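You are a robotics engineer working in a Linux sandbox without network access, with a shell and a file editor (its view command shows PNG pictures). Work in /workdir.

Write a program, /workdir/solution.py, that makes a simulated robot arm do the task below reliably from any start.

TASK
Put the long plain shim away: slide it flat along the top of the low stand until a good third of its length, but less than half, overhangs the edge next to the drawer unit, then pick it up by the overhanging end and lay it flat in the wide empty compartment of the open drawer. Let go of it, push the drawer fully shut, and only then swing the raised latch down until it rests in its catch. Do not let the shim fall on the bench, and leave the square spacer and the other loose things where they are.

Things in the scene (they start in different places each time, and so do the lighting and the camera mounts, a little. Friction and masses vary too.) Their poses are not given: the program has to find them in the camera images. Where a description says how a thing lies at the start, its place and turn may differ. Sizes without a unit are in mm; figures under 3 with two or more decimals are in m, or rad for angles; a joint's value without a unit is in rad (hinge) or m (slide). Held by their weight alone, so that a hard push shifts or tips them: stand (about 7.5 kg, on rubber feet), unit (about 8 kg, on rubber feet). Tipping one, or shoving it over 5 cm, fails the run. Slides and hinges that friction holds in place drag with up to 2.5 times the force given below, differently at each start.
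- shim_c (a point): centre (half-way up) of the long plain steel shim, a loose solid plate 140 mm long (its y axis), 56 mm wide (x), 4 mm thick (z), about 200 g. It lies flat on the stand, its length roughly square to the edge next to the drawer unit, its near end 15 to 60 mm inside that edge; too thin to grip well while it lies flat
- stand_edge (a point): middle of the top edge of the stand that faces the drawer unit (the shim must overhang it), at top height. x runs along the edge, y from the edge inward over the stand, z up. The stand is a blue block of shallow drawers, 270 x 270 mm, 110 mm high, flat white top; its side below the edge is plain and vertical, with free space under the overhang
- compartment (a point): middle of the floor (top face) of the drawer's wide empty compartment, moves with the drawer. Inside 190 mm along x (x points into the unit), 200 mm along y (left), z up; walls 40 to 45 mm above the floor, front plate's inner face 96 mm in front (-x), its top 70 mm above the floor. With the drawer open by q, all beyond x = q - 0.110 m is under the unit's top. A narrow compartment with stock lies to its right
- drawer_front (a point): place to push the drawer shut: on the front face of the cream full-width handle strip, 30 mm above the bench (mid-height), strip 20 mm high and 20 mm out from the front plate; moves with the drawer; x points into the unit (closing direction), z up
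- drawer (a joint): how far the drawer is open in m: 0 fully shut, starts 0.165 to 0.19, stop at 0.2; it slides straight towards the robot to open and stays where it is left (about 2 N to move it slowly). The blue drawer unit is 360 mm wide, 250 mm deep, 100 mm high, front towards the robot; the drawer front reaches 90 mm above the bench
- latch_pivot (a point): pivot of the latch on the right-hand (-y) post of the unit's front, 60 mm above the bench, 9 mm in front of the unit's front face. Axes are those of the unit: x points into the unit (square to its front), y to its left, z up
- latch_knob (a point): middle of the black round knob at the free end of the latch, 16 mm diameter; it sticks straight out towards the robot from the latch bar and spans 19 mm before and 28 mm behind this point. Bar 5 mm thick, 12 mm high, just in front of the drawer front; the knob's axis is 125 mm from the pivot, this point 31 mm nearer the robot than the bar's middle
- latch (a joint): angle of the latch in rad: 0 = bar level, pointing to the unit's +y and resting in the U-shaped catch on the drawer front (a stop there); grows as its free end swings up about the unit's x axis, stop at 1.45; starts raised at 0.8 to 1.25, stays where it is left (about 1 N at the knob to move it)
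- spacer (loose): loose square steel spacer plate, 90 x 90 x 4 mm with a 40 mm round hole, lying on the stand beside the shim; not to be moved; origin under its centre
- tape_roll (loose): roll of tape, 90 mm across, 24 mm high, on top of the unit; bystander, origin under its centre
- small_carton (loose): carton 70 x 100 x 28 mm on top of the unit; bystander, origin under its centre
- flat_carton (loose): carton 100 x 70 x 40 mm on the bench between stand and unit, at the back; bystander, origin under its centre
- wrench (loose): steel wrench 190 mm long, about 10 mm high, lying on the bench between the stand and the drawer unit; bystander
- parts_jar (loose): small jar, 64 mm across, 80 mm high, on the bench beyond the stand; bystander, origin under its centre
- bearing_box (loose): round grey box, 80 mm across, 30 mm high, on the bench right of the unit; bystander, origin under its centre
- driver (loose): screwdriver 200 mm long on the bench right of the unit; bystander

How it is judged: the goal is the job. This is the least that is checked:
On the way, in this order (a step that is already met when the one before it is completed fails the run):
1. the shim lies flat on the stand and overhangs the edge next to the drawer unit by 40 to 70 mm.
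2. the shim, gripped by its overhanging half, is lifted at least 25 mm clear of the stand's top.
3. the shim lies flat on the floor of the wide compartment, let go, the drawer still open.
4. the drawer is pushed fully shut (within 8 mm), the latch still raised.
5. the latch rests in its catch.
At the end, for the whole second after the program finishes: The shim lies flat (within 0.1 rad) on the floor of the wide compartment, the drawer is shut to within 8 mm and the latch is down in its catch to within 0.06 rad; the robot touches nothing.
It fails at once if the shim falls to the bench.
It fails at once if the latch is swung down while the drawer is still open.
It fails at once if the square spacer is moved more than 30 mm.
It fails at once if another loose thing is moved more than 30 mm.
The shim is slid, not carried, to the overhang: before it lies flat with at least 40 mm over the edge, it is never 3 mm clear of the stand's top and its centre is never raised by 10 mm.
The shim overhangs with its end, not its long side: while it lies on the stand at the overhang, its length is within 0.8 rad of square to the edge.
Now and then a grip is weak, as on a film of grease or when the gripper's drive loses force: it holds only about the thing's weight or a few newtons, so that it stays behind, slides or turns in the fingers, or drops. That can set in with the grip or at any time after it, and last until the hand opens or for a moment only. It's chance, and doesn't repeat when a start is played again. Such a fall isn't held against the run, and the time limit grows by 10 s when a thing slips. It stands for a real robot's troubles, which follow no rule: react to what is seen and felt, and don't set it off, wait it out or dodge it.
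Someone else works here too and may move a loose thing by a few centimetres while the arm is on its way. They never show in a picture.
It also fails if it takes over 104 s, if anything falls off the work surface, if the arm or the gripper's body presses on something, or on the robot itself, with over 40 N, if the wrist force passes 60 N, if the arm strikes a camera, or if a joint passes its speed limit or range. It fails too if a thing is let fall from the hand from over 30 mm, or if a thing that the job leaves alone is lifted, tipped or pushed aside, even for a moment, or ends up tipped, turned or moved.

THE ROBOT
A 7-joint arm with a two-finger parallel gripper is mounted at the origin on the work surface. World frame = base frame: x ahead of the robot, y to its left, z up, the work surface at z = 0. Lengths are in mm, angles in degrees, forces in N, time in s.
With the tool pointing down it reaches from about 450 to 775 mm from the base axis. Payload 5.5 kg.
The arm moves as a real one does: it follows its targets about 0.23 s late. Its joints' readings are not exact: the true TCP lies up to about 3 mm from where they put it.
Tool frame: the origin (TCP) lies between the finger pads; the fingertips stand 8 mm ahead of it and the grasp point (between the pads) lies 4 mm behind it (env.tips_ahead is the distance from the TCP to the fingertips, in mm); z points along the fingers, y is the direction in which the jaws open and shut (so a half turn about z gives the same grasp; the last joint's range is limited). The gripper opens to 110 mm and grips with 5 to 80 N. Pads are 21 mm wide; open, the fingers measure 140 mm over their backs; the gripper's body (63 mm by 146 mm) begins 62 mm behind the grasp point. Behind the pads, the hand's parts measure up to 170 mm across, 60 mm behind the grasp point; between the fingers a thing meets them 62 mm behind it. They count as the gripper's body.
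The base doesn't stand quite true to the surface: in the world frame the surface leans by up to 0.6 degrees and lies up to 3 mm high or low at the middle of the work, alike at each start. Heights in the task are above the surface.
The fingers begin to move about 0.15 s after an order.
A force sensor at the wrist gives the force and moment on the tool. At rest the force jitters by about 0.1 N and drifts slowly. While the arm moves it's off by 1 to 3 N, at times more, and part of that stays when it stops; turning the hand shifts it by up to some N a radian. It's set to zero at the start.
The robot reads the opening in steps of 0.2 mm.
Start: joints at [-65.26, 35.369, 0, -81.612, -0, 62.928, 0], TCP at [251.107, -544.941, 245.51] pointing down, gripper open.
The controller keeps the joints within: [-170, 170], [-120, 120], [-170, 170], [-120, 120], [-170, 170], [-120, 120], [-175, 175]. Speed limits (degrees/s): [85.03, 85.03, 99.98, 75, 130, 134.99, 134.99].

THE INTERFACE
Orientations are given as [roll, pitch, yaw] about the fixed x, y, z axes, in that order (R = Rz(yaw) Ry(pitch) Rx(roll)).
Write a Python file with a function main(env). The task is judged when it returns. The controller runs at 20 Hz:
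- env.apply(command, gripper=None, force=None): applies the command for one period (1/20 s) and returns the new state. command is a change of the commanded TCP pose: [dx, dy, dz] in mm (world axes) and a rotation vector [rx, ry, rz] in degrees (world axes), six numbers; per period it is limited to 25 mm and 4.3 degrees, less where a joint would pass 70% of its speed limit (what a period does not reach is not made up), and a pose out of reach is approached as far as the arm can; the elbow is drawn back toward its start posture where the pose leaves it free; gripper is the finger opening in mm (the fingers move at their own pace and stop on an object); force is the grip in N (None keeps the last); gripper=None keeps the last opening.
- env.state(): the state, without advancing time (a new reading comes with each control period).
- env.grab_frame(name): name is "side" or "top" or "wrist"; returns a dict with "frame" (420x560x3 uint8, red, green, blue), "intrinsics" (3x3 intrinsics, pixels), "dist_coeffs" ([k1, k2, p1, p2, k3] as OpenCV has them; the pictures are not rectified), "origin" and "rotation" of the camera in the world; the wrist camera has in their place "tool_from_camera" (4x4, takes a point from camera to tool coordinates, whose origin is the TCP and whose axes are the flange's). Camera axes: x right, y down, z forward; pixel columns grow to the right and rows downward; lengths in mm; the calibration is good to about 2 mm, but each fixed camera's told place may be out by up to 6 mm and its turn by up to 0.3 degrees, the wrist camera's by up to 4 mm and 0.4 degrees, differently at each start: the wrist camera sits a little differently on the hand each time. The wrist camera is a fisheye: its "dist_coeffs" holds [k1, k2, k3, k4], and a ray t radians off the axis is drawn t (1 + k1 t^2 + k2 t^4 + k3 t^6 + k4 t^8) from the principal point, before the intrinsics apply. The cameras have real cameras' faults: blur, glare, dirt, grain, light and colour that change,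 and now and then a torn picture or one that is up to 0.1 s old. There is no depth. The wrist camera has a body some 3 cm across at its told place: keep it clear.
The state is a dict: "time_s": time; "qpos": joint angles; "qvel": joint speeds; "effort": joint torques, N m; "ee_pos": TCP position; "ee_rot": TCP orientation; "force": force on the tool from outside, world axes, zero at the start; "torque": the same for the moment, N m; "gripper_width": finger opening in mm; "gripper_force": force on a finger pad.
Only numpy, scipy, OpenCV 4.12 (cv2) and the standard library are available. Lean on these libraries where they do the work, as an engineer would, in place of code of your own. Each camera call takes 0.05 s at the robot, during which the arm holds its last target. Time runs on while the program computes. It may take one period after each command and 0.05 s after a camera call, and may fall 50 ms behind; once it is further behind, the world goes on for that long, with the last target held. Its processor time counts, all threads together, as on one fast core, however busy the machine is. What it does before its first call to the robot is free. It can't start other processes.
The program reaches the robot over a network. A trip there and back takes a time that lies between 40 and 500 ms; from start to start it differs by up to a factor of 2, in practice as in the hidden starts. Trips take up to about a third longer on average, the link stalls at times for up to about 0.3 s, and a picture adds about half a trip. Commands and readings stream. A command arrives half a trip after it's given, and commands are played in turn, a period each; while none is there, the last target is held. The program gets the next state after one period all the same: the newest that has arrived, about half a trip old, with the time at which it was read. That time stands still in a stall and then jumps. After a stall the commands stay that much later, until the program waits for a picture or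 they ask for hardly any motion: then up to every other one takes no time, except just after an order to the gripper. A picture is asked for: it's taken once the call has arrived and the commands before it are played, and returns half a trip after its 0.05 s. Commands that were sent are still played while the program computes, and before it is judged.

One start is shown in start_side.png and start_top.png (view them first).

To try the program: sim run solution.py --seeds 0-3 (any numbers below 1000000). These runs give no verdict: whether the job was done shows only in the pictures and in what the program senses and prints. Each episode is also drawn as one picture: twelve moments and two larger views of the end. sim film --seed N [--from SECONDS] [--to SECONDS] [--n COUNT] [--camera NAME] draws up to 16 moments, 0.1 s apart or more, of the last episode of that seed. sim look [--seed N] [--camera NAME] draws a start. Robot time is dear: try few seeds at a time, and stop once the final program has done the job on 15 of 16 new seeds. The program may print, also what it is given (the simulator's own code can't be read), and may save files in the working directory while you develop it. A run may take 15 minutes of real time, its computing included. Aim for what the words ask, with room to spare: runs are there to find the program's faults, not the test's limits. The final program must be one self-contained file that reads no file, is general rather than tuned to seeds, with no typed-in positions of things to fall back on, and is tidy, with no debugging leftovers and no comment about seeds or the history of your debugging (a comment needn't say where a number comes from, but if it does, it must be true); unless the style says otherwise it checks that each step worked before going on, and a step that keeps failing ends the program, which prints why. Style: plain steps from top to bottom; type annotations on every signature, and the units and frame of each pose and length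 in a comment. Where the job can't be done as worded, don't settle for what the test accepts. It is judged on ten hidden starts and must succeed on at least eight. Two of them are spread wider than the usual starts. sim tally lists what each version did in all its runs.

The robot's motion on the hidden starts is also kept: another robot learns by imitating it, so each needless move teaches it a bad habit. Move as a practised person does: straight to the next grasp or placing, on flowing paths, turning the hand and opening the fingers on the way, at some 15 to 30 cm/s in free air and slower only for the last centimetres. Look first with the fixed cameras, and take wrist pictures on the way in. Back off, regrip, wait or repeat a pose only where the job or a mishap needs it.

View /workdir/start_side.png

View /workdir/start_top.png

```bash
cd /workdir; ls -la; sim --help; sim run --help; sim look --help; sim film --help; nproc; python -c "import sys; print(sys.version)"
```

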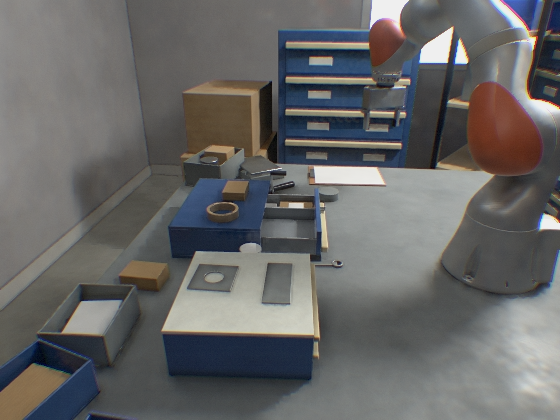

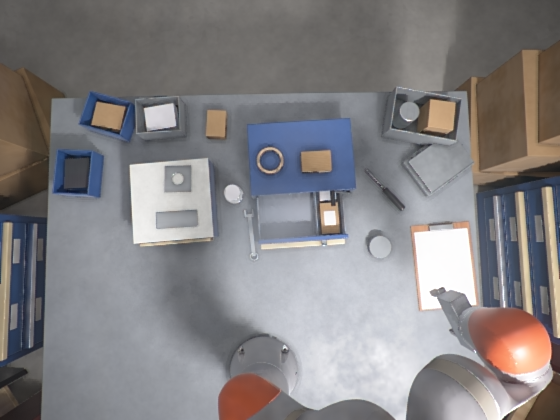

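```text
total 548
drwxr-xr-x  3 agent agent   4096 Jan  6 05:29 .
drwxr-xr-x 23 root  root    4096 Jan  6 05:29 ..
drwxr-xr-x  2 agent agent   4096 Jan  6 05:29 pics
-rw-r--r--  1 agent agent 305524 Jan  1  1970 start_side.png
-rw-r--r--  1 agent agent 240469 Jan  1  1970 start_top.png
usage: sim [-h] {run,look,film,tally} ...

positional arguments:
  {run,look,film,tally}

options:
  -h, --help            show this help message and exit
usage: sim run [-h] [--seeds SEEDS] [--film] program

positional arguments:
  program

options:
  -h, --help     show this help message and exit
  --seeds SEEDS
  --film
usage: sim look [-h] [--seed SEED] [--camera CAMERA]

options:
  -h, --help       show this help message and exit
  --seed SEED
  --camera CAMERA
usage: sim film [-h] [--seed SEED] [--from START] [--to STOP] [--n N]
                [--camera CAMERA]

options:
  -h, --help       show this help message and exit
  --seed SEED
  --from START
  --to STOP
  --n N
  --camera CAMERA
4
3.13.15 (main, Aug  5 2026, 12:25:43) [GCC 15.3.0]
```

```bash
cd /workdir; mkdir -p dev data; cat > dev/probe0.py <<'E'
import pickle, numpy as np, time, os
def main(env):
    s=env.state(); print(s); print(env.tips_ahead, [a for a in dir(env) if not a.startswith('_')])
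    out={'state':s}
    for n in ('top','side','wrist'):
        f=env.grab_frame(n); out[n]=f
        print(n,{k:v for k,v in f.items() if k!='frame'}, env.state()['time_s'])
    out['top2']=env.grab_frame('top');out['side2']=env.grab_frame('side')
    i=0
    while os.path.exists(f'/workdir/data/p0_{i}.pkl'): i+=1
    pickle.dump(out,open(f'/workdir/data/p0_{i}.pkl','wb'))
E
sim run dev/probe0.py --seeds 0; ls data pics; sim tally
```

```text
seed 0: ran (3.18 s)
  peaks (forces smoothed over 0.04 s; joint_speed as a share of its limit): {'wrist_N': 0.04, 'joint_speed': 0.0}
  printed:
    {'time_s': 0.0, 'qpos': array([-6.52612502e+01,  3.53679355e+01,  2.59546931e-03, -8.16115671e+01,
            2.31171528e-06,  6.29244324e+01,  2.56110691e-03]), 'qvel': array([-0.22270262, -0.09225799, -0.18671362, -0.01332318,  0.10724191,
            0.33803142,  0.04401147]), 'effort': array([ 2.35535787e-01, -5.99325465e+01, -3.98667078e-01,  2.47386893e+01,
           -6.38332210e-01, -2.04701886e-03,  1.23227224e-02]), 'ee_pos': array([ 251.12675035, -544.9573145 ,  245.52147869]), 'ee_rot': array([1.79998491e+02, 9.60649241e-02, 1.14738302e+02]), 'force': array([0., 0., 0.]), 'torque': array([-0.00146493, -0.00094757, -0.00220349]), 'gripper_force': 0.0, 'gripper_width': 110.432}
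    8.0 ['Unreachable', 'apply', 'grab_frame', 'state', 'tips_ahead']
    top {'intrinsics': array([[342.4925 ,   0.     , 279.115  ],
           [  0.     , 342.09875, 208.65125],
           [  0.     ,   0.     ,   1.     ]]), 'dist_coeffs': array([-0.05472,  0.0615 ,  0.0004 ,  0.00075, -0.02051]), 'origin': array([ 489.69242893,  -62.29206034, 1261.51608695]), 'rotation': array([-1.75395659e+02, -1.06496446e-01, -9.04205631e+01])} 0.2583
    side {'intrinsics': array([[404.2675    ,   0.        , 282.69666667],
           [  0.        , 404.39      , 211.36083333],
           [  0.        ,   0.        ,   1.        ]]), 'dist_coeffs': array([ 5.900e-03, -4.444e-02, -1.500e-04, -7.000e-05,  3.001e-02]), 'origin': array([486.26429269, 980.73795916, 587.27997131]), 'rotation': array([-113.97095326,   -1.30582208, -174.11107599])} 0.6167
    wrist {'intrinsics': array([[186.375 ,   0.    , 279.5   ],
           [  0.    , 186.4625, 209.5   ],
           [  0.    ,   0.    ,   1.    ]]), 'dist_coeffs': array([-0.0129, -0.0052,  0.    ,  0.    ]), 'tool_from_camera': array([[-1.57484210e-04,  9.55781582e-01,  2.94077444e-01,
            -7.60905438e+01],
           [-9.99999935e-01, -5.49268085e-05, -3.57001768e-04,
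             2.53406620e+00],
           [-3.25062979e-04, -2.94077481e-01,  9.55781528e-01,
            -1.29637592e+02],
           [ 0.00000000e+00,  0.00000000e+00,  0.00000000e+00,
             1.00000000e+00]])} 1.05
1 run
data:
p0_0.pkl

pics:
version 1, dev/probe0.py: 1 runs, on seeds 0; peak wrist force 0 N, highest fall 0 mm, largest shift of a thing to be left alone 0 mm
The program as it stands hasn't run.
```

```bash
cd /workdir; sim run dev/probe0.py --seeds 1-7 | grep -E "seed|origin|tool_from" | cut -c1-330; sim look --seed 0 --camera wrist; ls pics data
```

```text
seed 1: ran (3.02 s)
           [  0.     ,   0.     ,   1.     ]]), 'dist_coeffs': array([-0.05472,  0.0615 ,  0.0004 ,  0.00075, -0.02051]), 'origin': array([ 472.28497109,  -51.724703  , 1282.65962546]), 'rotation': array([-1.74842662e+02,  1.60123924e-01, -9.11532459e+01])} 0.2417
           [  0.        ,   0.        ,   1.        ]]), 'dist_coeffs': array([ 5.900e-03, -4.444e-02, -1.500e-04, -7.000e-05,  3.001e-02]), 'origin': array([485.89834974, 995.06331864, 601.70370937]), 'rotation': array([-114.47863595,    0.9060463 , -175.34602296])} 0.6083
           [  0.    ,   0.    ,   1.    ]]), 'dist_coeffs': array([-0.0129, -0.0052,  0.    ,  0.    ]), 'tool_from_camera': array([[-1.57484210e-04,  9.55781582e-01,  2.94077444e-01,
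seed 2: ran (2.87 s)
           [  0.     ,   0.     ,   1.     ]]), 'dist_coeffs': array([-0.05472,  0.0615 ,  0.0004 ,  0.00075, -0.02051]), 'origin': array([ 483.73905127,  -34.77069612, 1287.9197534 ]), 'rotation': array([-175.12024284,   -1.47188339,  -89.15770339])} 0.2667
           [  0.        ,   0.        ,   1.        ]]), 'dist_coeffs': array([ 5.900e-03, -4.444e-02, -1.500e-04, -7.000e-05,  3.001e-02]), 'origin': array([482.27346063, 998.98920891, 623.47849292]), 'rotation': array([-115.11437244,   -0.4645964 , -173.67283531])} 0.5583
           [  0.    ,   0.    ,   1.    ]]), 'dist_coeffs': array([-0.0129, -0.0052,  0.    ,  0.    ]), 'tool_from_camera': array([[-1.57484210e-04,  9.55781582e-01,  2.94077444e-01,
seed 3: ran (3.07 s)
           [  0.     ,   0.     ,   1.     ]]), 'dist_coeffs': array([-0.05472,  0.0615 ,  0.0004 ,  0.00075, -0.02051]), 'origin': array([ 496.77287023,  -51.56916439, 1288.76508415]), 'rotation': array([-176.82642967,    0.52005647,  -88.66168443])} 0.25
           [  0.        ,   0.        ,   1.        ]]), 'dist_coeffs': array([ 5.900e-03, -4.444e-02, -1.500e-04, -7.000e-05,  3.001e-02]), 'origin': array([ 465.81421532, 1004.59212262,  588.07692168]), 'rotation': array([-112.46298757,   -0.7566721 , -174.31572589])} 0.6333
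           [  0.    ,   0.    ,   1.    ]]), 'dist_coeffs': array([-0.0129, -0.0052,  0.    ,  0.    ]), 'tool_from_camera': array([[-1.57484210e-04,  9.55781582e-01,  2.94077444e-01,
seed 4: ran (3.18 s)
           [  0.     ,   0.     ,   1.     ]]), 'dist_coeffs': array([-0.05472,  0.0615 ,  0.0004 ,  0.00075, -0.02051]), 'origin': array([ 473.35685134,  -64.82843893, 1286.04029524]), 'rotation': array([-174.64127094,    0.86649211,  -89.31491441])} 0.2833
           [  0.        ,   0.        ,   1.        ]]), 'dist_coeffs': array([ 5.900e-03, -4.444e-02, -1.500e-04, -7.000e-05,  3.001e-02]), 'origin': array([501.59929298, 967.91662622, 616.16665276]), 'rotation': array([-115.02284171,   -0.60866564, -176.49997571])} 0.6333
           [  0.    ,   0.    ,   1.    ]]), 'dist_coeffs': array([-0.0129, -0.0052,  0.    ,  0.    ]), 'tool_from_camera': array([[-1.57484210e-04,  9.55781582e-01,  2.94077444e-01,
seed 5: ran (2.68 s)
           [  0.     ,   0.     ,   1.     ]]), 'dist_coeffs': array([-0.05472,  0.0615 ,  0.0004 ,  0.00075, -0.02051]), 'origin': array([ 482.19640654,  -39.87940034, 1273.67786668]), 'rotation': array([-175.66165117,   -0.98920608,  -90.92325592])} 0.1167
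           [  0.        ,   0.        ,   1.        ]]), 'dist_coeffs': array([ 5.900e-03, -4.444e-02, -1.500e-04, -7.000e-05,  3.001e-02]), 'origin': array([468.94909298, 991.75097379, 607.22719978]), 'rotation': array([-113.592795  ,    1.17652396, -174.83130721])} 0.525
           [  0.    ,   0.    ,   1.    ]]), 'dist_coeffs': array([-0.0129, -0.0052,  0.    ,  0.    ]), 'tool_from_camera': array([[-1.57484210e-04,  9.55781582e-01,  2.94077444e-01,
seed 6: ran (2.95 s)
           [  0.     ,   0.     ,   1.     ]]), 'dist_coeffs': array([-0.05472,  0.0615 ,  0.0004 ,  0.00075, -0.02051]), 'origin': array([ 509.3739665 ,  -65.87778124, 1275.95344056]), 'rotation': array([-1.76328982e+02, -1.30057413e-01, -8.92703382e+01])} 0.175
           [  0.        ,   0.        ,   1.        ]]), 'dist_coeffs': array([ 5.900e-03, -4.444e-02, -1.500e-04, -7.000e-05,  3.001e-02]), 'origin': array([486.47824535, 981.29677464, 600.54075769]), 'rotation': array([-113.19765304,   -1.51920109, -175.13445796])} 0.525
           [  0.    ,   0.    ,   1.    ]]), 'dist_coeffs': array([-0.0129, -0.0052,  0.    ,  0.    ]), 'tool_from_camera': array([[-1.57484210e-04,  9.55781582e-01,  2.94077444e-01,
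seed 7: ran (3.07 s)
           [  0.     ,   0.     ,   1.     ]]), 'dist_coeffs': array([-0.05472,  0.0615 ,  0.0004 ,  0.00075, -0.02051]), 'origin': array([ 469.00662654,  -61.14785294, 1266.68869104]), 'rotation': array([-174.65842036,    0.81760673,  -88.29517756])} 0.2583
           [  0.        ,   0.        ,   1.        ]]), 'dist_coeffs': array([ 5.900e-03, -4.444e-02, -1.500e-04, -7.000e-05,  3.001e-02]), 'origin': array([467.91908045, 976.47352845, 607.80052007]), 'rotation': array([-115.67174131,    1.24895474, -175.08655351])} 0.625
           [  0.    ,   0.    ,   1.    ]]), 'dist_coeffs': array([-0.0129, -0.0052,  0.    ,  0.    ]), 'tool_from_camera': array([[-1.57484210e-04,  9.55781582e-01,  2.94077444e-01,
picture: /workdir/pics/look_1.png
data:
p0_0.pkl
p0_1.pkl
p0_2.pkl
p0_3.pkl
p0_4.pkl
p0_5.pkl
p0_6.pkl
p0_7.pkl

pics:
look_1.png
```

```bash
cd /workdir; cat > dev/mont.py <<'E'
import pickle, numpy as np, cv2
for cam,crop,sc in (('top',(90,300,100,420),2.5),('side',(150,400,110,400),2.5)):
    ims=[]
    for i in range(8):
        d=pickle.load(open(f'data/p0_{i}.pkl','rb'))
        im=d[cam]['frame'][crop[0]:crop[1],crop[2]:crop[3],::-1]
        ims.append(cv2.resize(im,None,fx=sc,fy=sc,interpolation=cv2.INTER_CUBIC))
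    for k in range(2):
        a=ims[4*k:4*k+4]
        cv2.imwrite(f'pics/m_{cam}{k}.png',np.vstack([np.hstack(a[:2]),np.hstack(a[2:])]))
E
python dev/mont.py
```

View /workdir/pics/m_top0.png

View /workdir/pics/m_top1.png

View /workdir/pics/m_side0.png

View /workdir/pics/look_1.png

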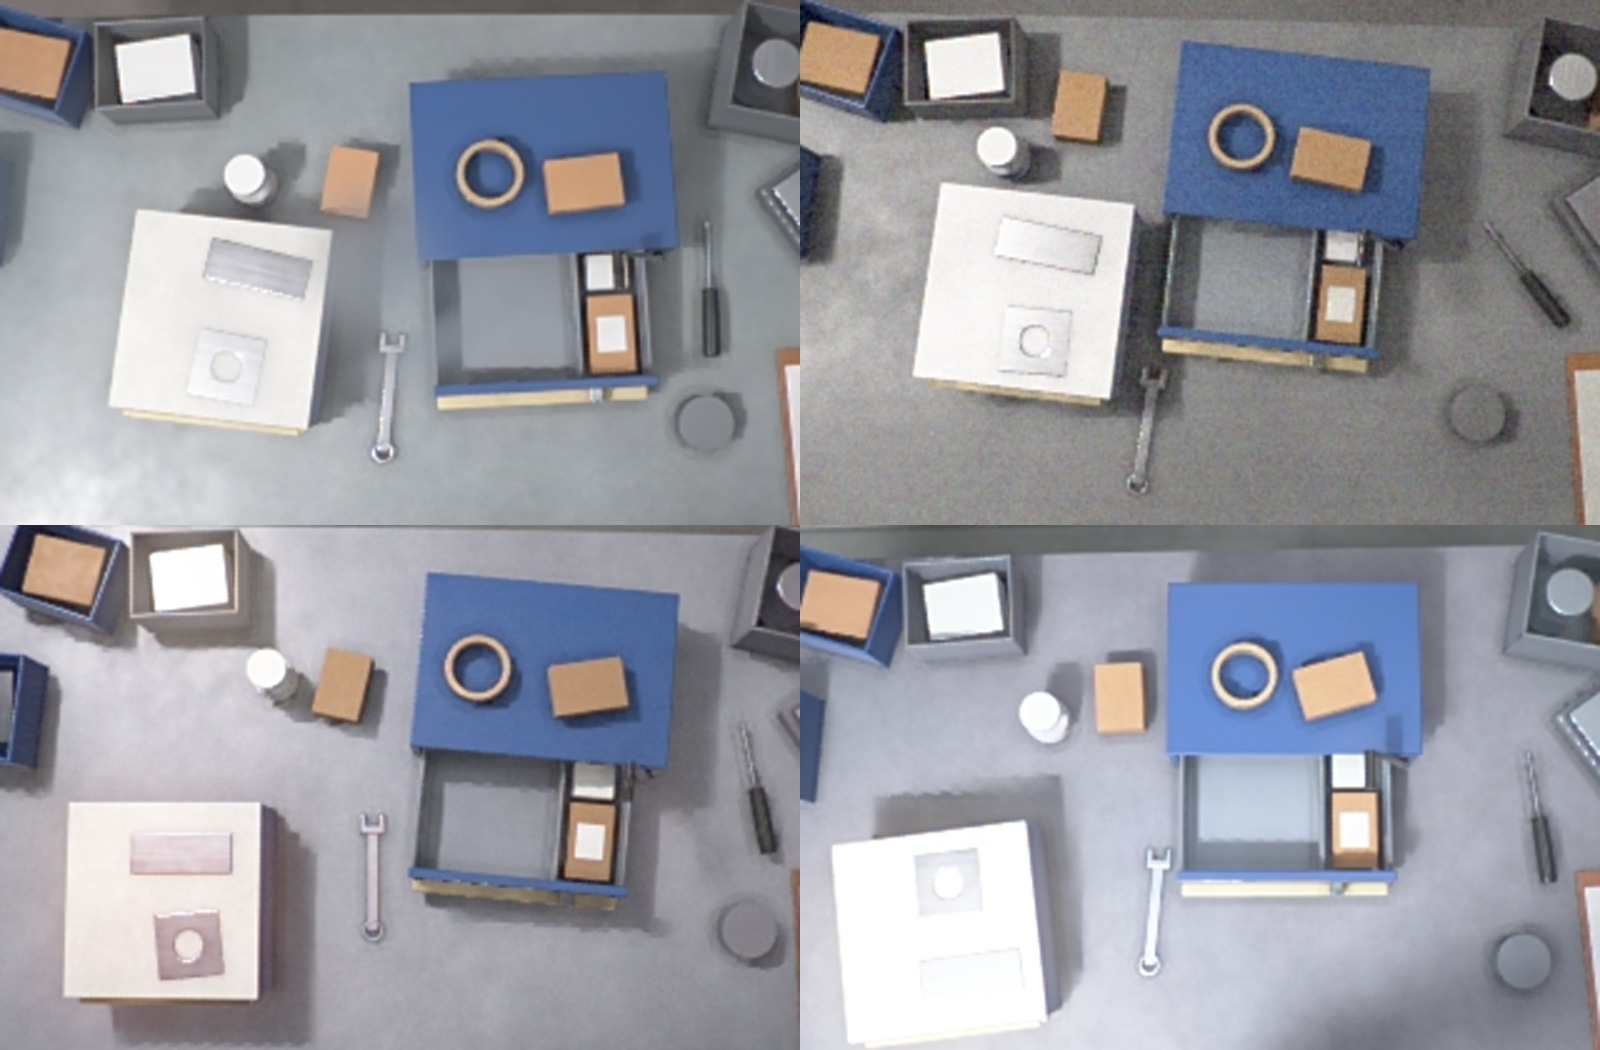

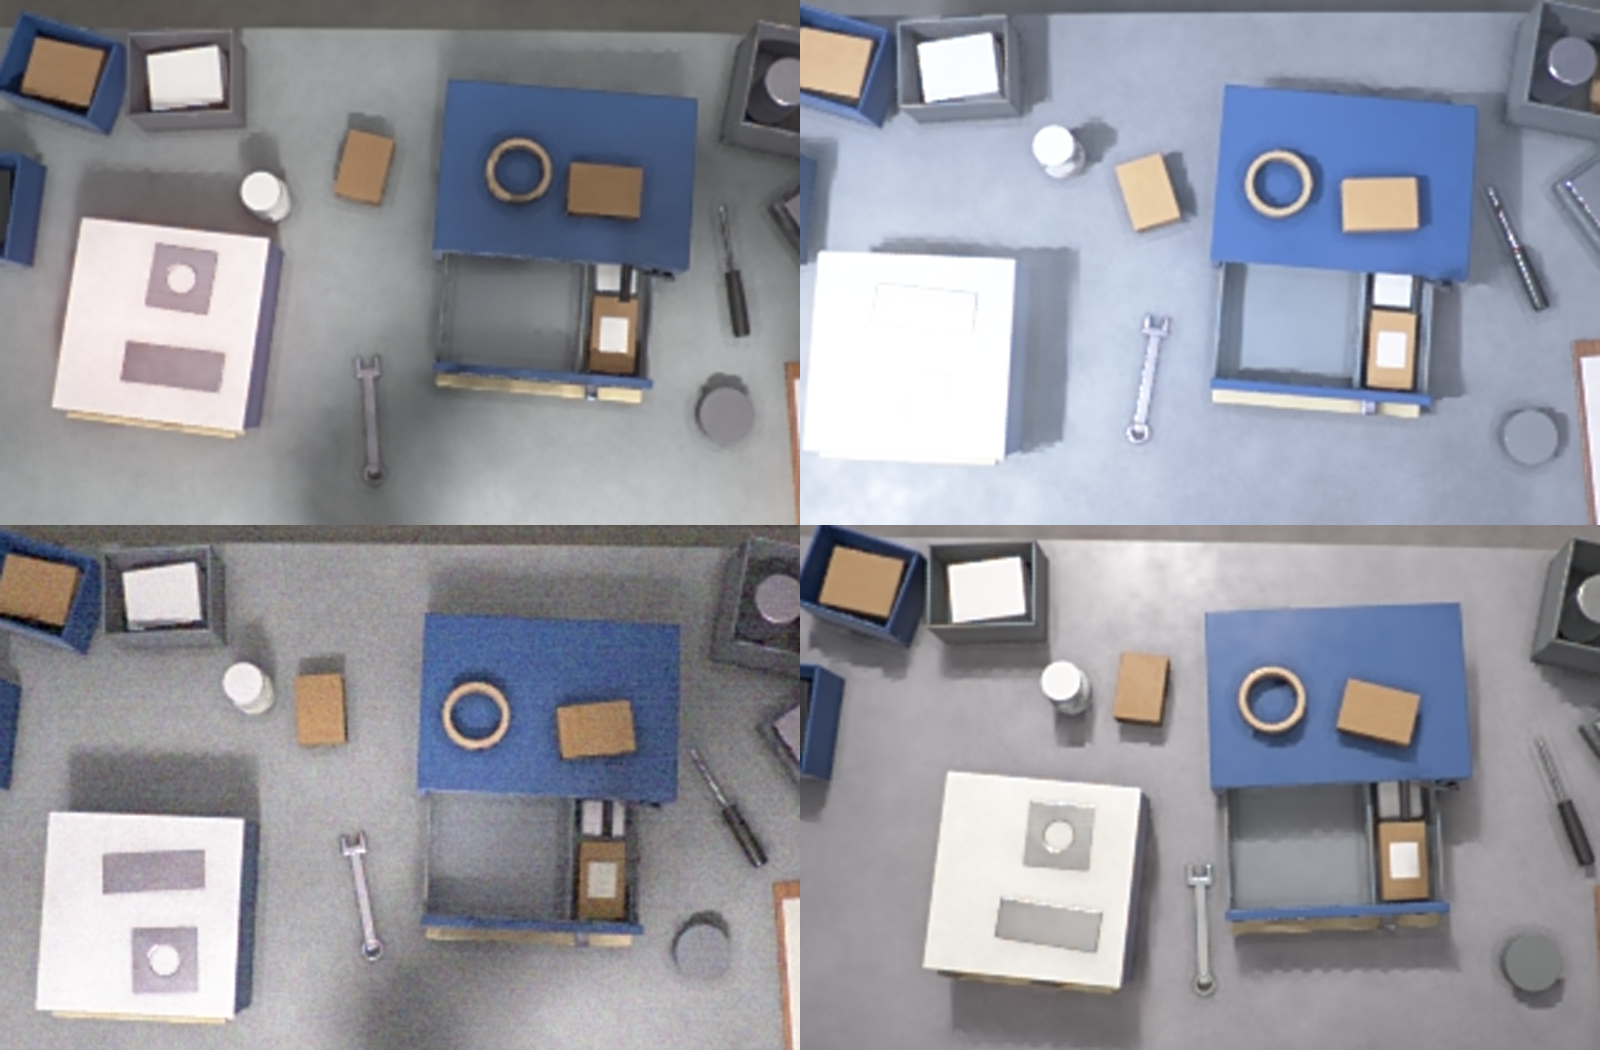

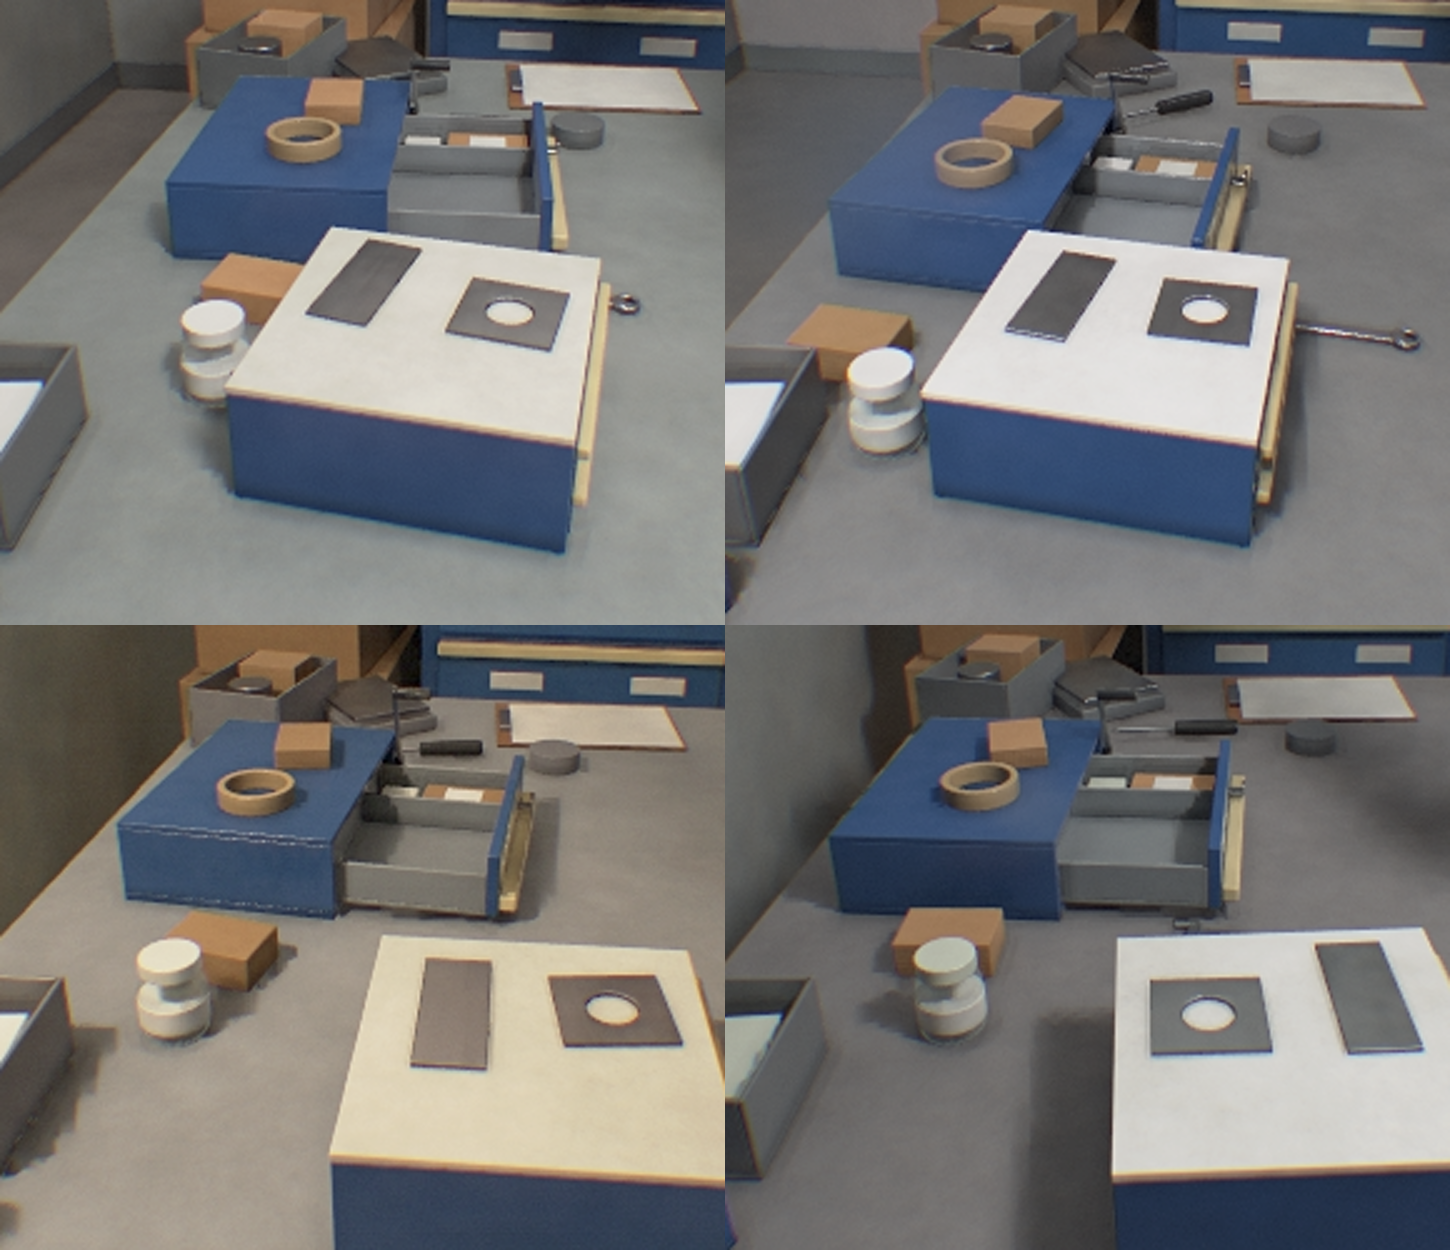

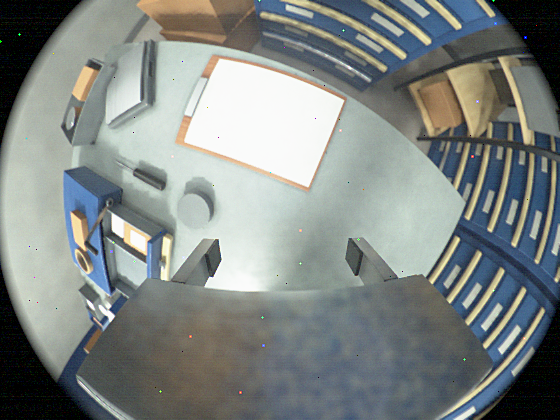

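```bash
cd /workdir; cat > dev/vis0.py <<'E'
import pickle, numpy as np, cv2
from scipy.spatial.transform import Rotation as Ro
def proj(f,P):
    R=Ro.from_euler('xyz',f['rotation'],degrees=True).as_matrix()
    c=(P.reshape(-1,3)-f['origin'])@R
    uv,_=cv2.projectPoints(c,np.zeros(3),np.zeros(3),f['intrinsics'],f['dist_coeffs'])
    return uv.reshape(P.shape[:-1]+(2,)).astype(np.float32)
def bird(f,z,x0,x1,y0,y1,s):
    X,Y=np.meshgrid(np.arange(x1,x0,-s),np.arange(y1,y0,-s),indexing='ij')
    uv=proj(f,np.dstack([X,Y,np.full_like(X,z)]).astype(float))
    return cv2.remap(f['frame'],uv,None,cv2.INTER_CUBIC)
if __name__=='__main__':
    rows=[]
    for i in (0,1,5):
        d=pickle.load(open(f'data/p0_{i}.pkl','rb'))
        r=[]
        for c in ('top','side'):
            im=bird(d[c],105.,380,950,-400,620,1.25)[:,:,::-1].copy()
            for x in range(400,950,100):
                cv2.line(im,(0,int((950-x)/1.25)),(12,int((950-x)/1.25)),(0,0,255)); cv2.putText(im,str(x),(14,int((950-x)/1.25)+4),0,.4,(0,0,255))
            for y in range(-300,620,100):
                cv2.line(im,(int((620-y)/1.25),0),(int((620-y)/1.25),12),(0,0,255)); cv2.putText(im,str(y),(int((620-y)/1.25)-10,24),0,.4,(0,0,255))
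            r.append(im)
        rows.append(np.hstack(r))
    cv2.imwrite('pics/a.png',np.vstack(rows))
    d=pickle.load(open(f'data/p0_0.pkl','rb'))
    cv2.imwrite('pics/b.png',cv2.resize(d['wrist']['frame'][140:320,40:440,::-1],None,fx=4,fy=4,interpolation=cv2.INTER_CUBIC))
E
python dev/vis0.py
```

View /workdir/pics/a.png

View /workdir/pics/b.png

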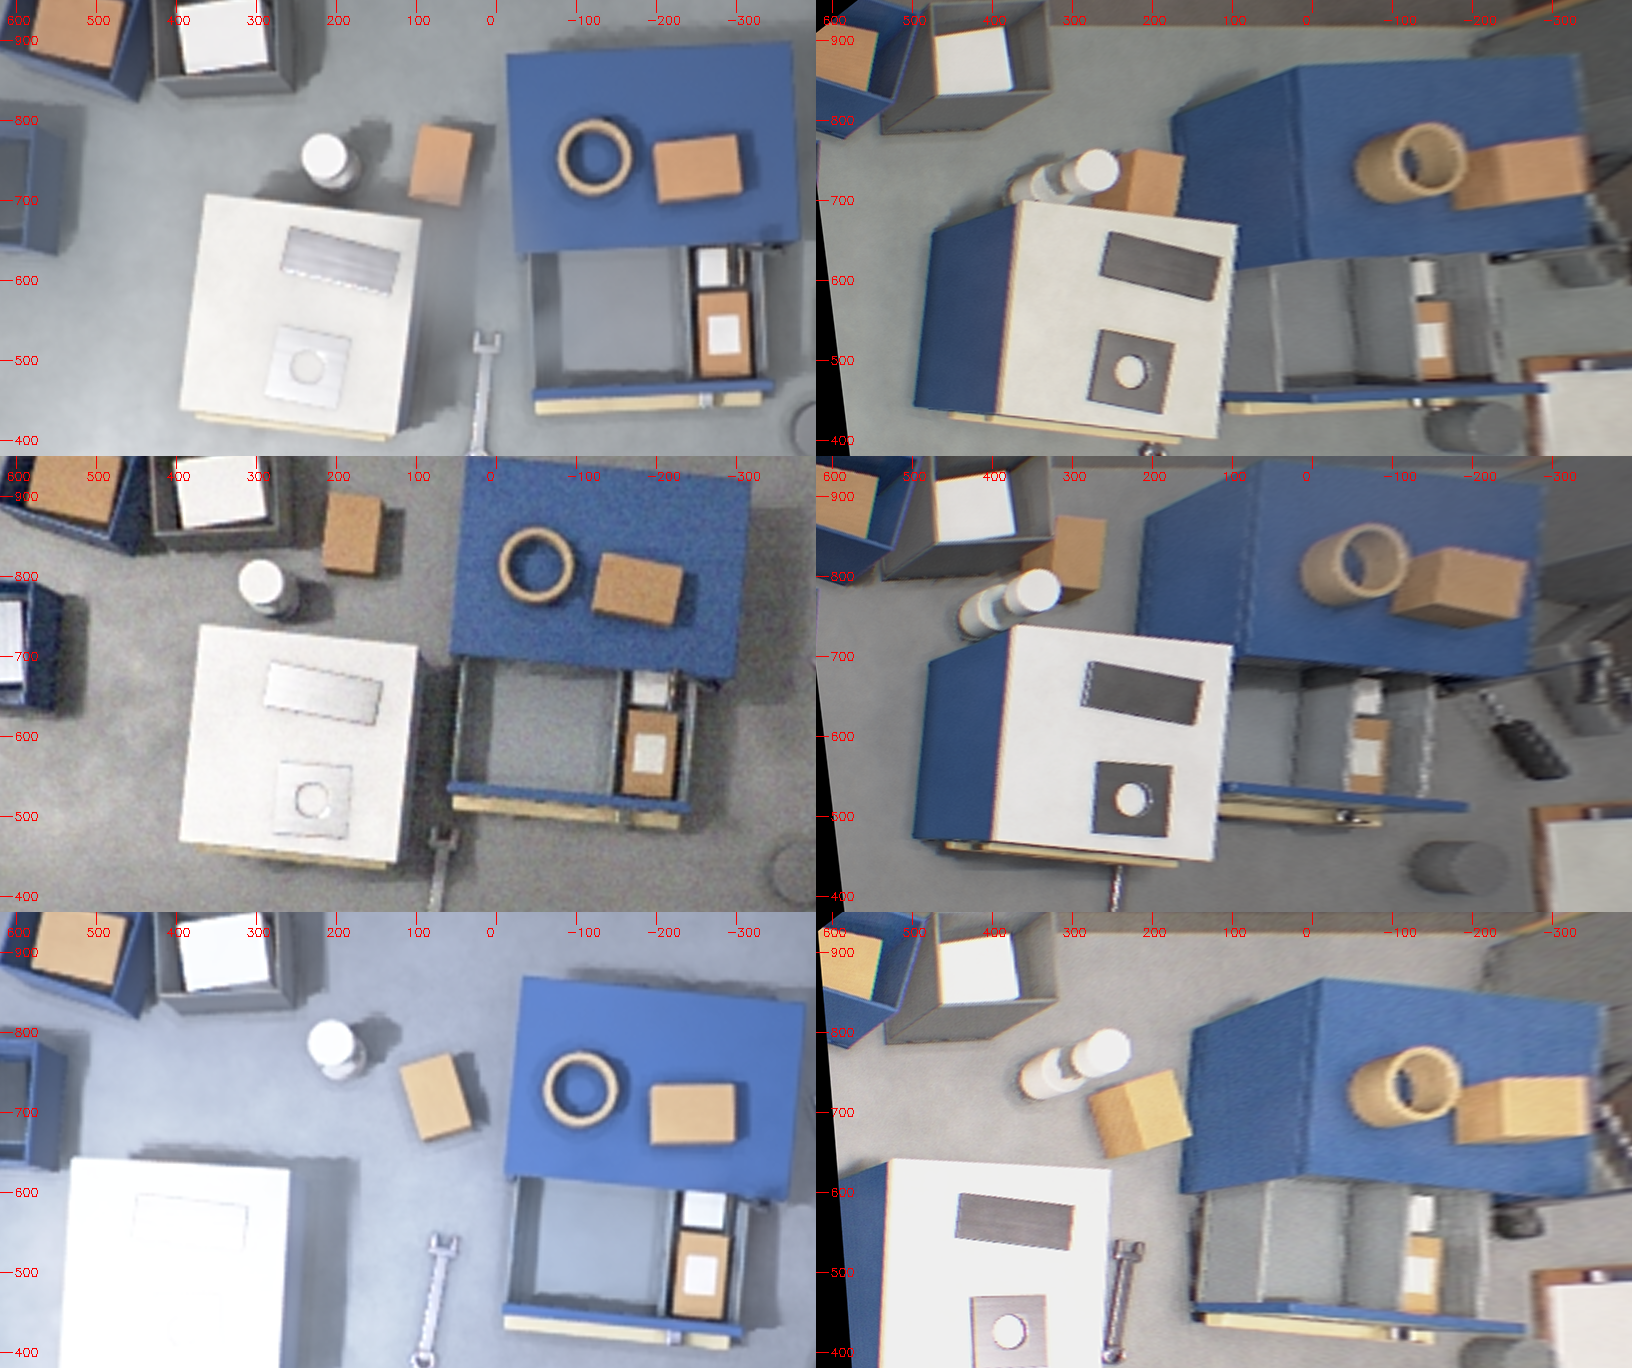

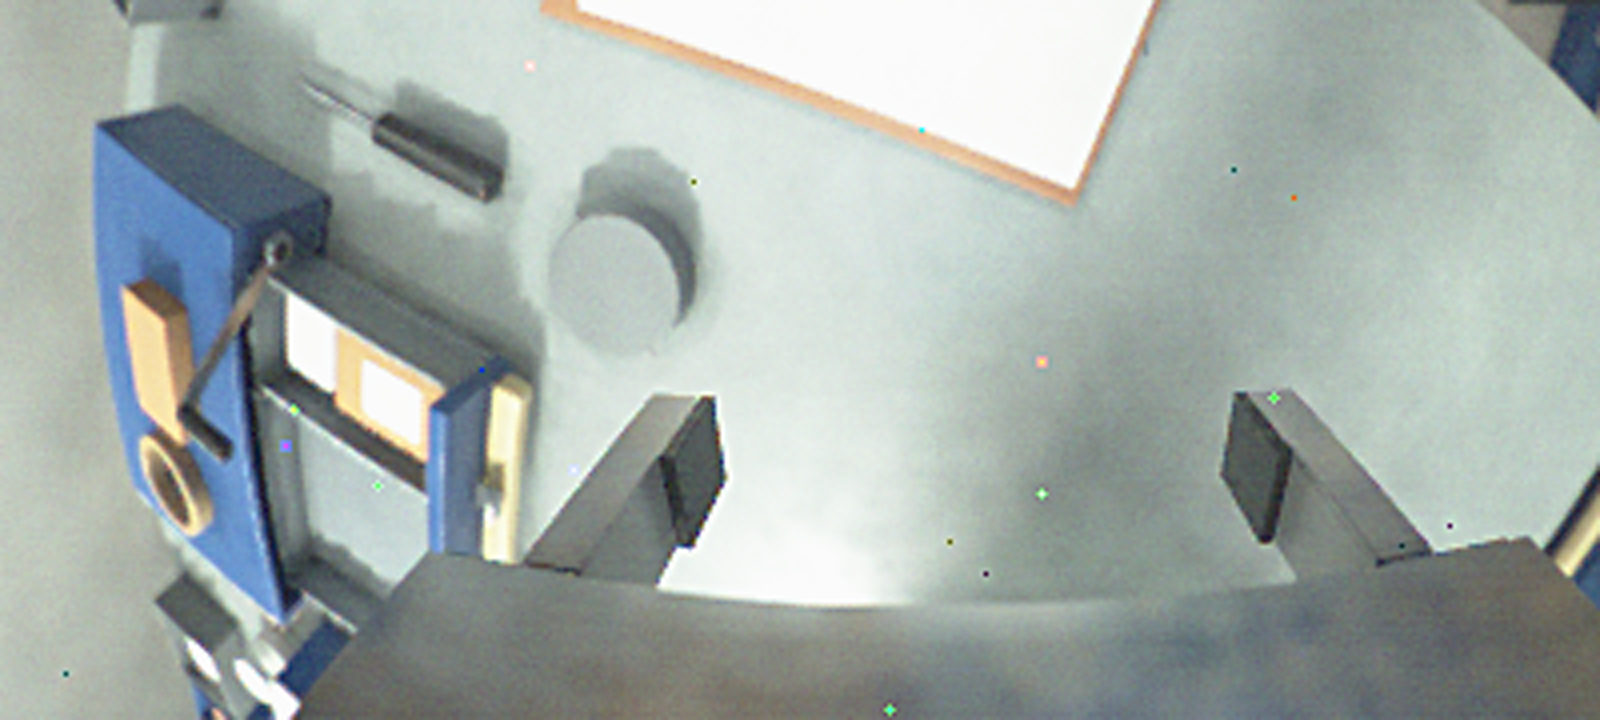

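```bash
cd /workdir; cat > dev/core.py <<'E'
from __future__ import annotations
from dataclasses import dataclass, replace
from typing import Any, Callable
import cv2
import numpy as np
from scipy.spatial.transform import Rotation
cv2.setNumThreads(1)
Array = np.ndarray

def matrix(pose):
    m=np.eye(4); m[:3,:3]=Rotation.from_euler('xyz',pose[3:],degrees=True).as_matrix(); m[:3,3]=pose[:3]; return m

@dataclass
class Spot:
    x: float; y: float; z: float; yaw: float; score: float = 0.0
    def at(self,dx,dy,dz=0.0):
        c,s=np.cos(np.radians(self.yaw)),np.sin(np.radians(self.yaw))
        return np.array([self.x+c*dx-s*dy,self.y+s*dx+c*dy,self.z+dz])
    def local(self,p):
        c,s=np.cos(np.radians(self.yaw)),np.sin(np.radians(self.yaw))
        dx,dy=p[0]-self.x,p[1]-self.y
        return np.array([c*dx+s*dy,-s*dx+c*dy])
    def m(self): return matrix([self.x,self.y,self.z,0,0,self.yaw])

class View:
    def __init__(self,shot,tcp=None):
        self.image=shot['frame']; self.k=shot['intrinsics']; self.dist=np.asarray(shot['dist_coeffs'],float)
        self.fisheye='tool_from_camera' in shot
        self.pose=matrix(tcp)@shot['tool_from_camera'] if self.fisheye else matrix(np.r_[shot['origin'],shot['rotation']])
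    def ortho(self,plane,half,res):
        nx,ny=int(round(half[0]/res)),int(round(half[1]/res))
        t=np.linalg.inv(self.pose)@plane
        h=t[:3][:,[0,1,3]]@np.array([[res,0,-nx*res],[0,res,-ny*res],[0,0,1]])
        lib=cv2.fisheye if self.fisheye else cv2
        u,v=lib.initUndistortRectifyMap(self.k,self.dist,np.linalg.inv(h),np.eye(3),(2*nx+1,2*ny+1),cv2.CV_32FC1)
        return cv2.remap(self.image,u,v,cv2.INTER_LINEAR,borderMode=cv2.BORDER_REPLICATE).astype(np.float32)
    def project(self,P):
        c=(np.asarray(P,float).reshape(-1,3)-self.pose[:3,3])@self.pose[:3,:3]
        lib=cv2.fisheye if self.fisheye else cv2
        return lib.projectPoints(c.reshape(-1,1,3),np.zeros(3),np.zeros(3),self.k,self.dist)[0].reshape(-1,2)

def bright(im): return np.log(im.mean(2)+20)
def dark(im): return -bright(im)
def blue(im): return np.log(im[...,2]+20)-np.log(im[...,0]+20)

def search(view,shade,guess,size,reach,turns,res,blur,signed=True,knee=0.04):
    hx,hy=int(round(size[0]/2/res)),int(round(size[1]/2/res)); n=int(reach/res); m=n+4
    best=replace(guess,score=-9)
    for turn in turns:
        spot=replace(guess,yaw=guess.yaw+turn)
        g=cv2.GaussianBlur(shade(view.ortho(spot.m(),((hx+m)*res,(hy+m)*res),res)),(0,0),blur/res)
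        gx=cv2.Sobel(g,-1,1,0,scale=blur/res/8/knee); gy=cv2.Sobel(g,-1,0,1,scale=blur/res/8/knee)
        norm=1+np.hypot(gx,gy)
        gx,gy=gx/norm,gy/norm
        if not signed: gx,gy=abs(gx)-abs(gy),abs(gy)-abs(gx)
        gx=cv2.blur(gx,(1,2*hy-1)); gy=cv2.blur(gy,(2*hx-1,1))
        def w(a,i,j): return a[hy+m+j-n:hy+m+j+n+1,hx+m+i-n:hx+m+i+n+1]
        s=-1 if signed else 1
        score=(w(gx,-hx,0)+s*w(gx,hx,0)+w(gy,0,-hy)+s*w(gy,0,hy))/4
        _,top,_,(i,j)=cv2.minMaxLoc(score)
        if top>best.score: best=Spot(*spot.at((i-n)*res,(j-n)*res),spot.yaw,top)
    return best
def draw(view,spot,size,im,sc=1,col=(255,0,0)):
    t=np.linspace(-1,1,12)[:,None]; a,b=size[0]/2,size[1]/2
    P=[spot.at(a*u,-b) for u in t[:,0]]+[spot.at(a,b*u) for u in t[:,0]]+[spot.at(-a*u,b) for u in t[:,0]]+[spot.at(-a,-b*u) for u in t[:,0]]
    uv=(view.project(P)+.5)*sc-.5
    cv2.polylines(im,[np.round(uv*16).astype(np.int32)],True,col,1,cv2.LINE_AA,4)
E
cat > dev/t1.py <<'E'
import sys,pickle,time; sys.path.insert(0,'dev')
from core import *
for i in range(8):
    d=pickle.load(open(f'data/p0_{i}.pkl','rb'))
    top,side=View(d['top']),View(d['side'])
    t=time.process_time()
    st=search(top,bright,Spot(600,300,110,0),(270,270),250,np.arange(-30,31,3),5,5)
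    st=search(top,bright,st,(270,270),10,np.arange(-2,2.1,.5),1.5,3)
    s2=search(side,bright,st,(270,270),25,np.arange(-2,2.1,.5),1.5,3)
    un=search(top,blue,Spot(700,-150,100,0),(250,360),250,np.arange(-30,31,3),5,5)
    un=search(top,blue,un,(250,360),10,np.arange(-2,2.1,.5),1.25,3)
    sh=search(side,dark,replace(s2,z=113),(56,140),110,np.arange(-21,22,3),2,3)
    sh=search(side,dark,sh,(56,140),6,np.arange(-2,2.1,.5),1,2)
    f=lambda s:f'({s.x:.1f},{s.y:.1f},{s.yaw:.1f}|{s.score:.2f})'
    print(i,f(st),f(s2),f(un),f(sh),s2.local([sh.x,sh.y]).round(),sh.yaw-s2.yaw,np.hypot(*sh.at(0,85)[:2]).round(),round(time.process_time()-t,2))
E
python dev/t1.py
```

```text
0 (558.9,244.0,-7.0|0.69) (552.1,250.8,-6.5|0.73) (767.5,-196.5,2.5|0.72) (615.5,204.0,-13.5|0.80) [ 68. -39.] -7.0 697.0 0.21
1 (590.9,247.2,-5.5|0.77) (591.9,257.6,-5.5|0.81) (812.6,-130.4,-5.0|0.74) (651.0,227.2,-10.0|0.80) [ 62. -25.] -4.5 735.0 0.09
2 (446.5,355.0,1.0|0.76) (444.9,358.0,1.0|0.73) (780.3,-170.5,-3.5|0.73) (509.4,335.1,1.5|0.67) [ 64. -24.] 0.5 659.0 0.08
3 (438.7,380.1,6.0|0.56) (441.1,372.8,6.5|0.83) (798.8,-118.7,-1.0|0.72) (383.9,327.0,6.5|0.78) [-62. -39.] 0.0 556.0 0.09
4 (545.4,354.5,-6.0|0.79) (547.6,361.8,-5.5|0.78) (763.2,-209.7,-4.0|0.70) (487.4,341.5,-6.0|0.73) [-58. -26.] -0.5 654.0 0.08
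5 (501.1,400.3,-3.5|0.52) (499.7,401.8,-2.5|0.59) (732.5,-199.9,-5.5|0.73) (562.2,382.7,-6.5|0.76) [ 63. -16.] -4.0 738.0 0.09
6 (454.1,352.7,-1.5|0.75) (457.2,357.2,-1.5|0.78) (749.6,-206.4,-2.0|0.73) (514.6,341.7,2.5|0.67) [ 58. -14.] 4.0 666.0 0.08
7 (493.8,250.5,-3.5|0.80) (497.0,254.8,-3.5|0.76) (759.3,-158.2,4.0|0.71) (434.9,230.7,-6.5|0.67) [-61. -28.] -3.0 545.0 0.09
```

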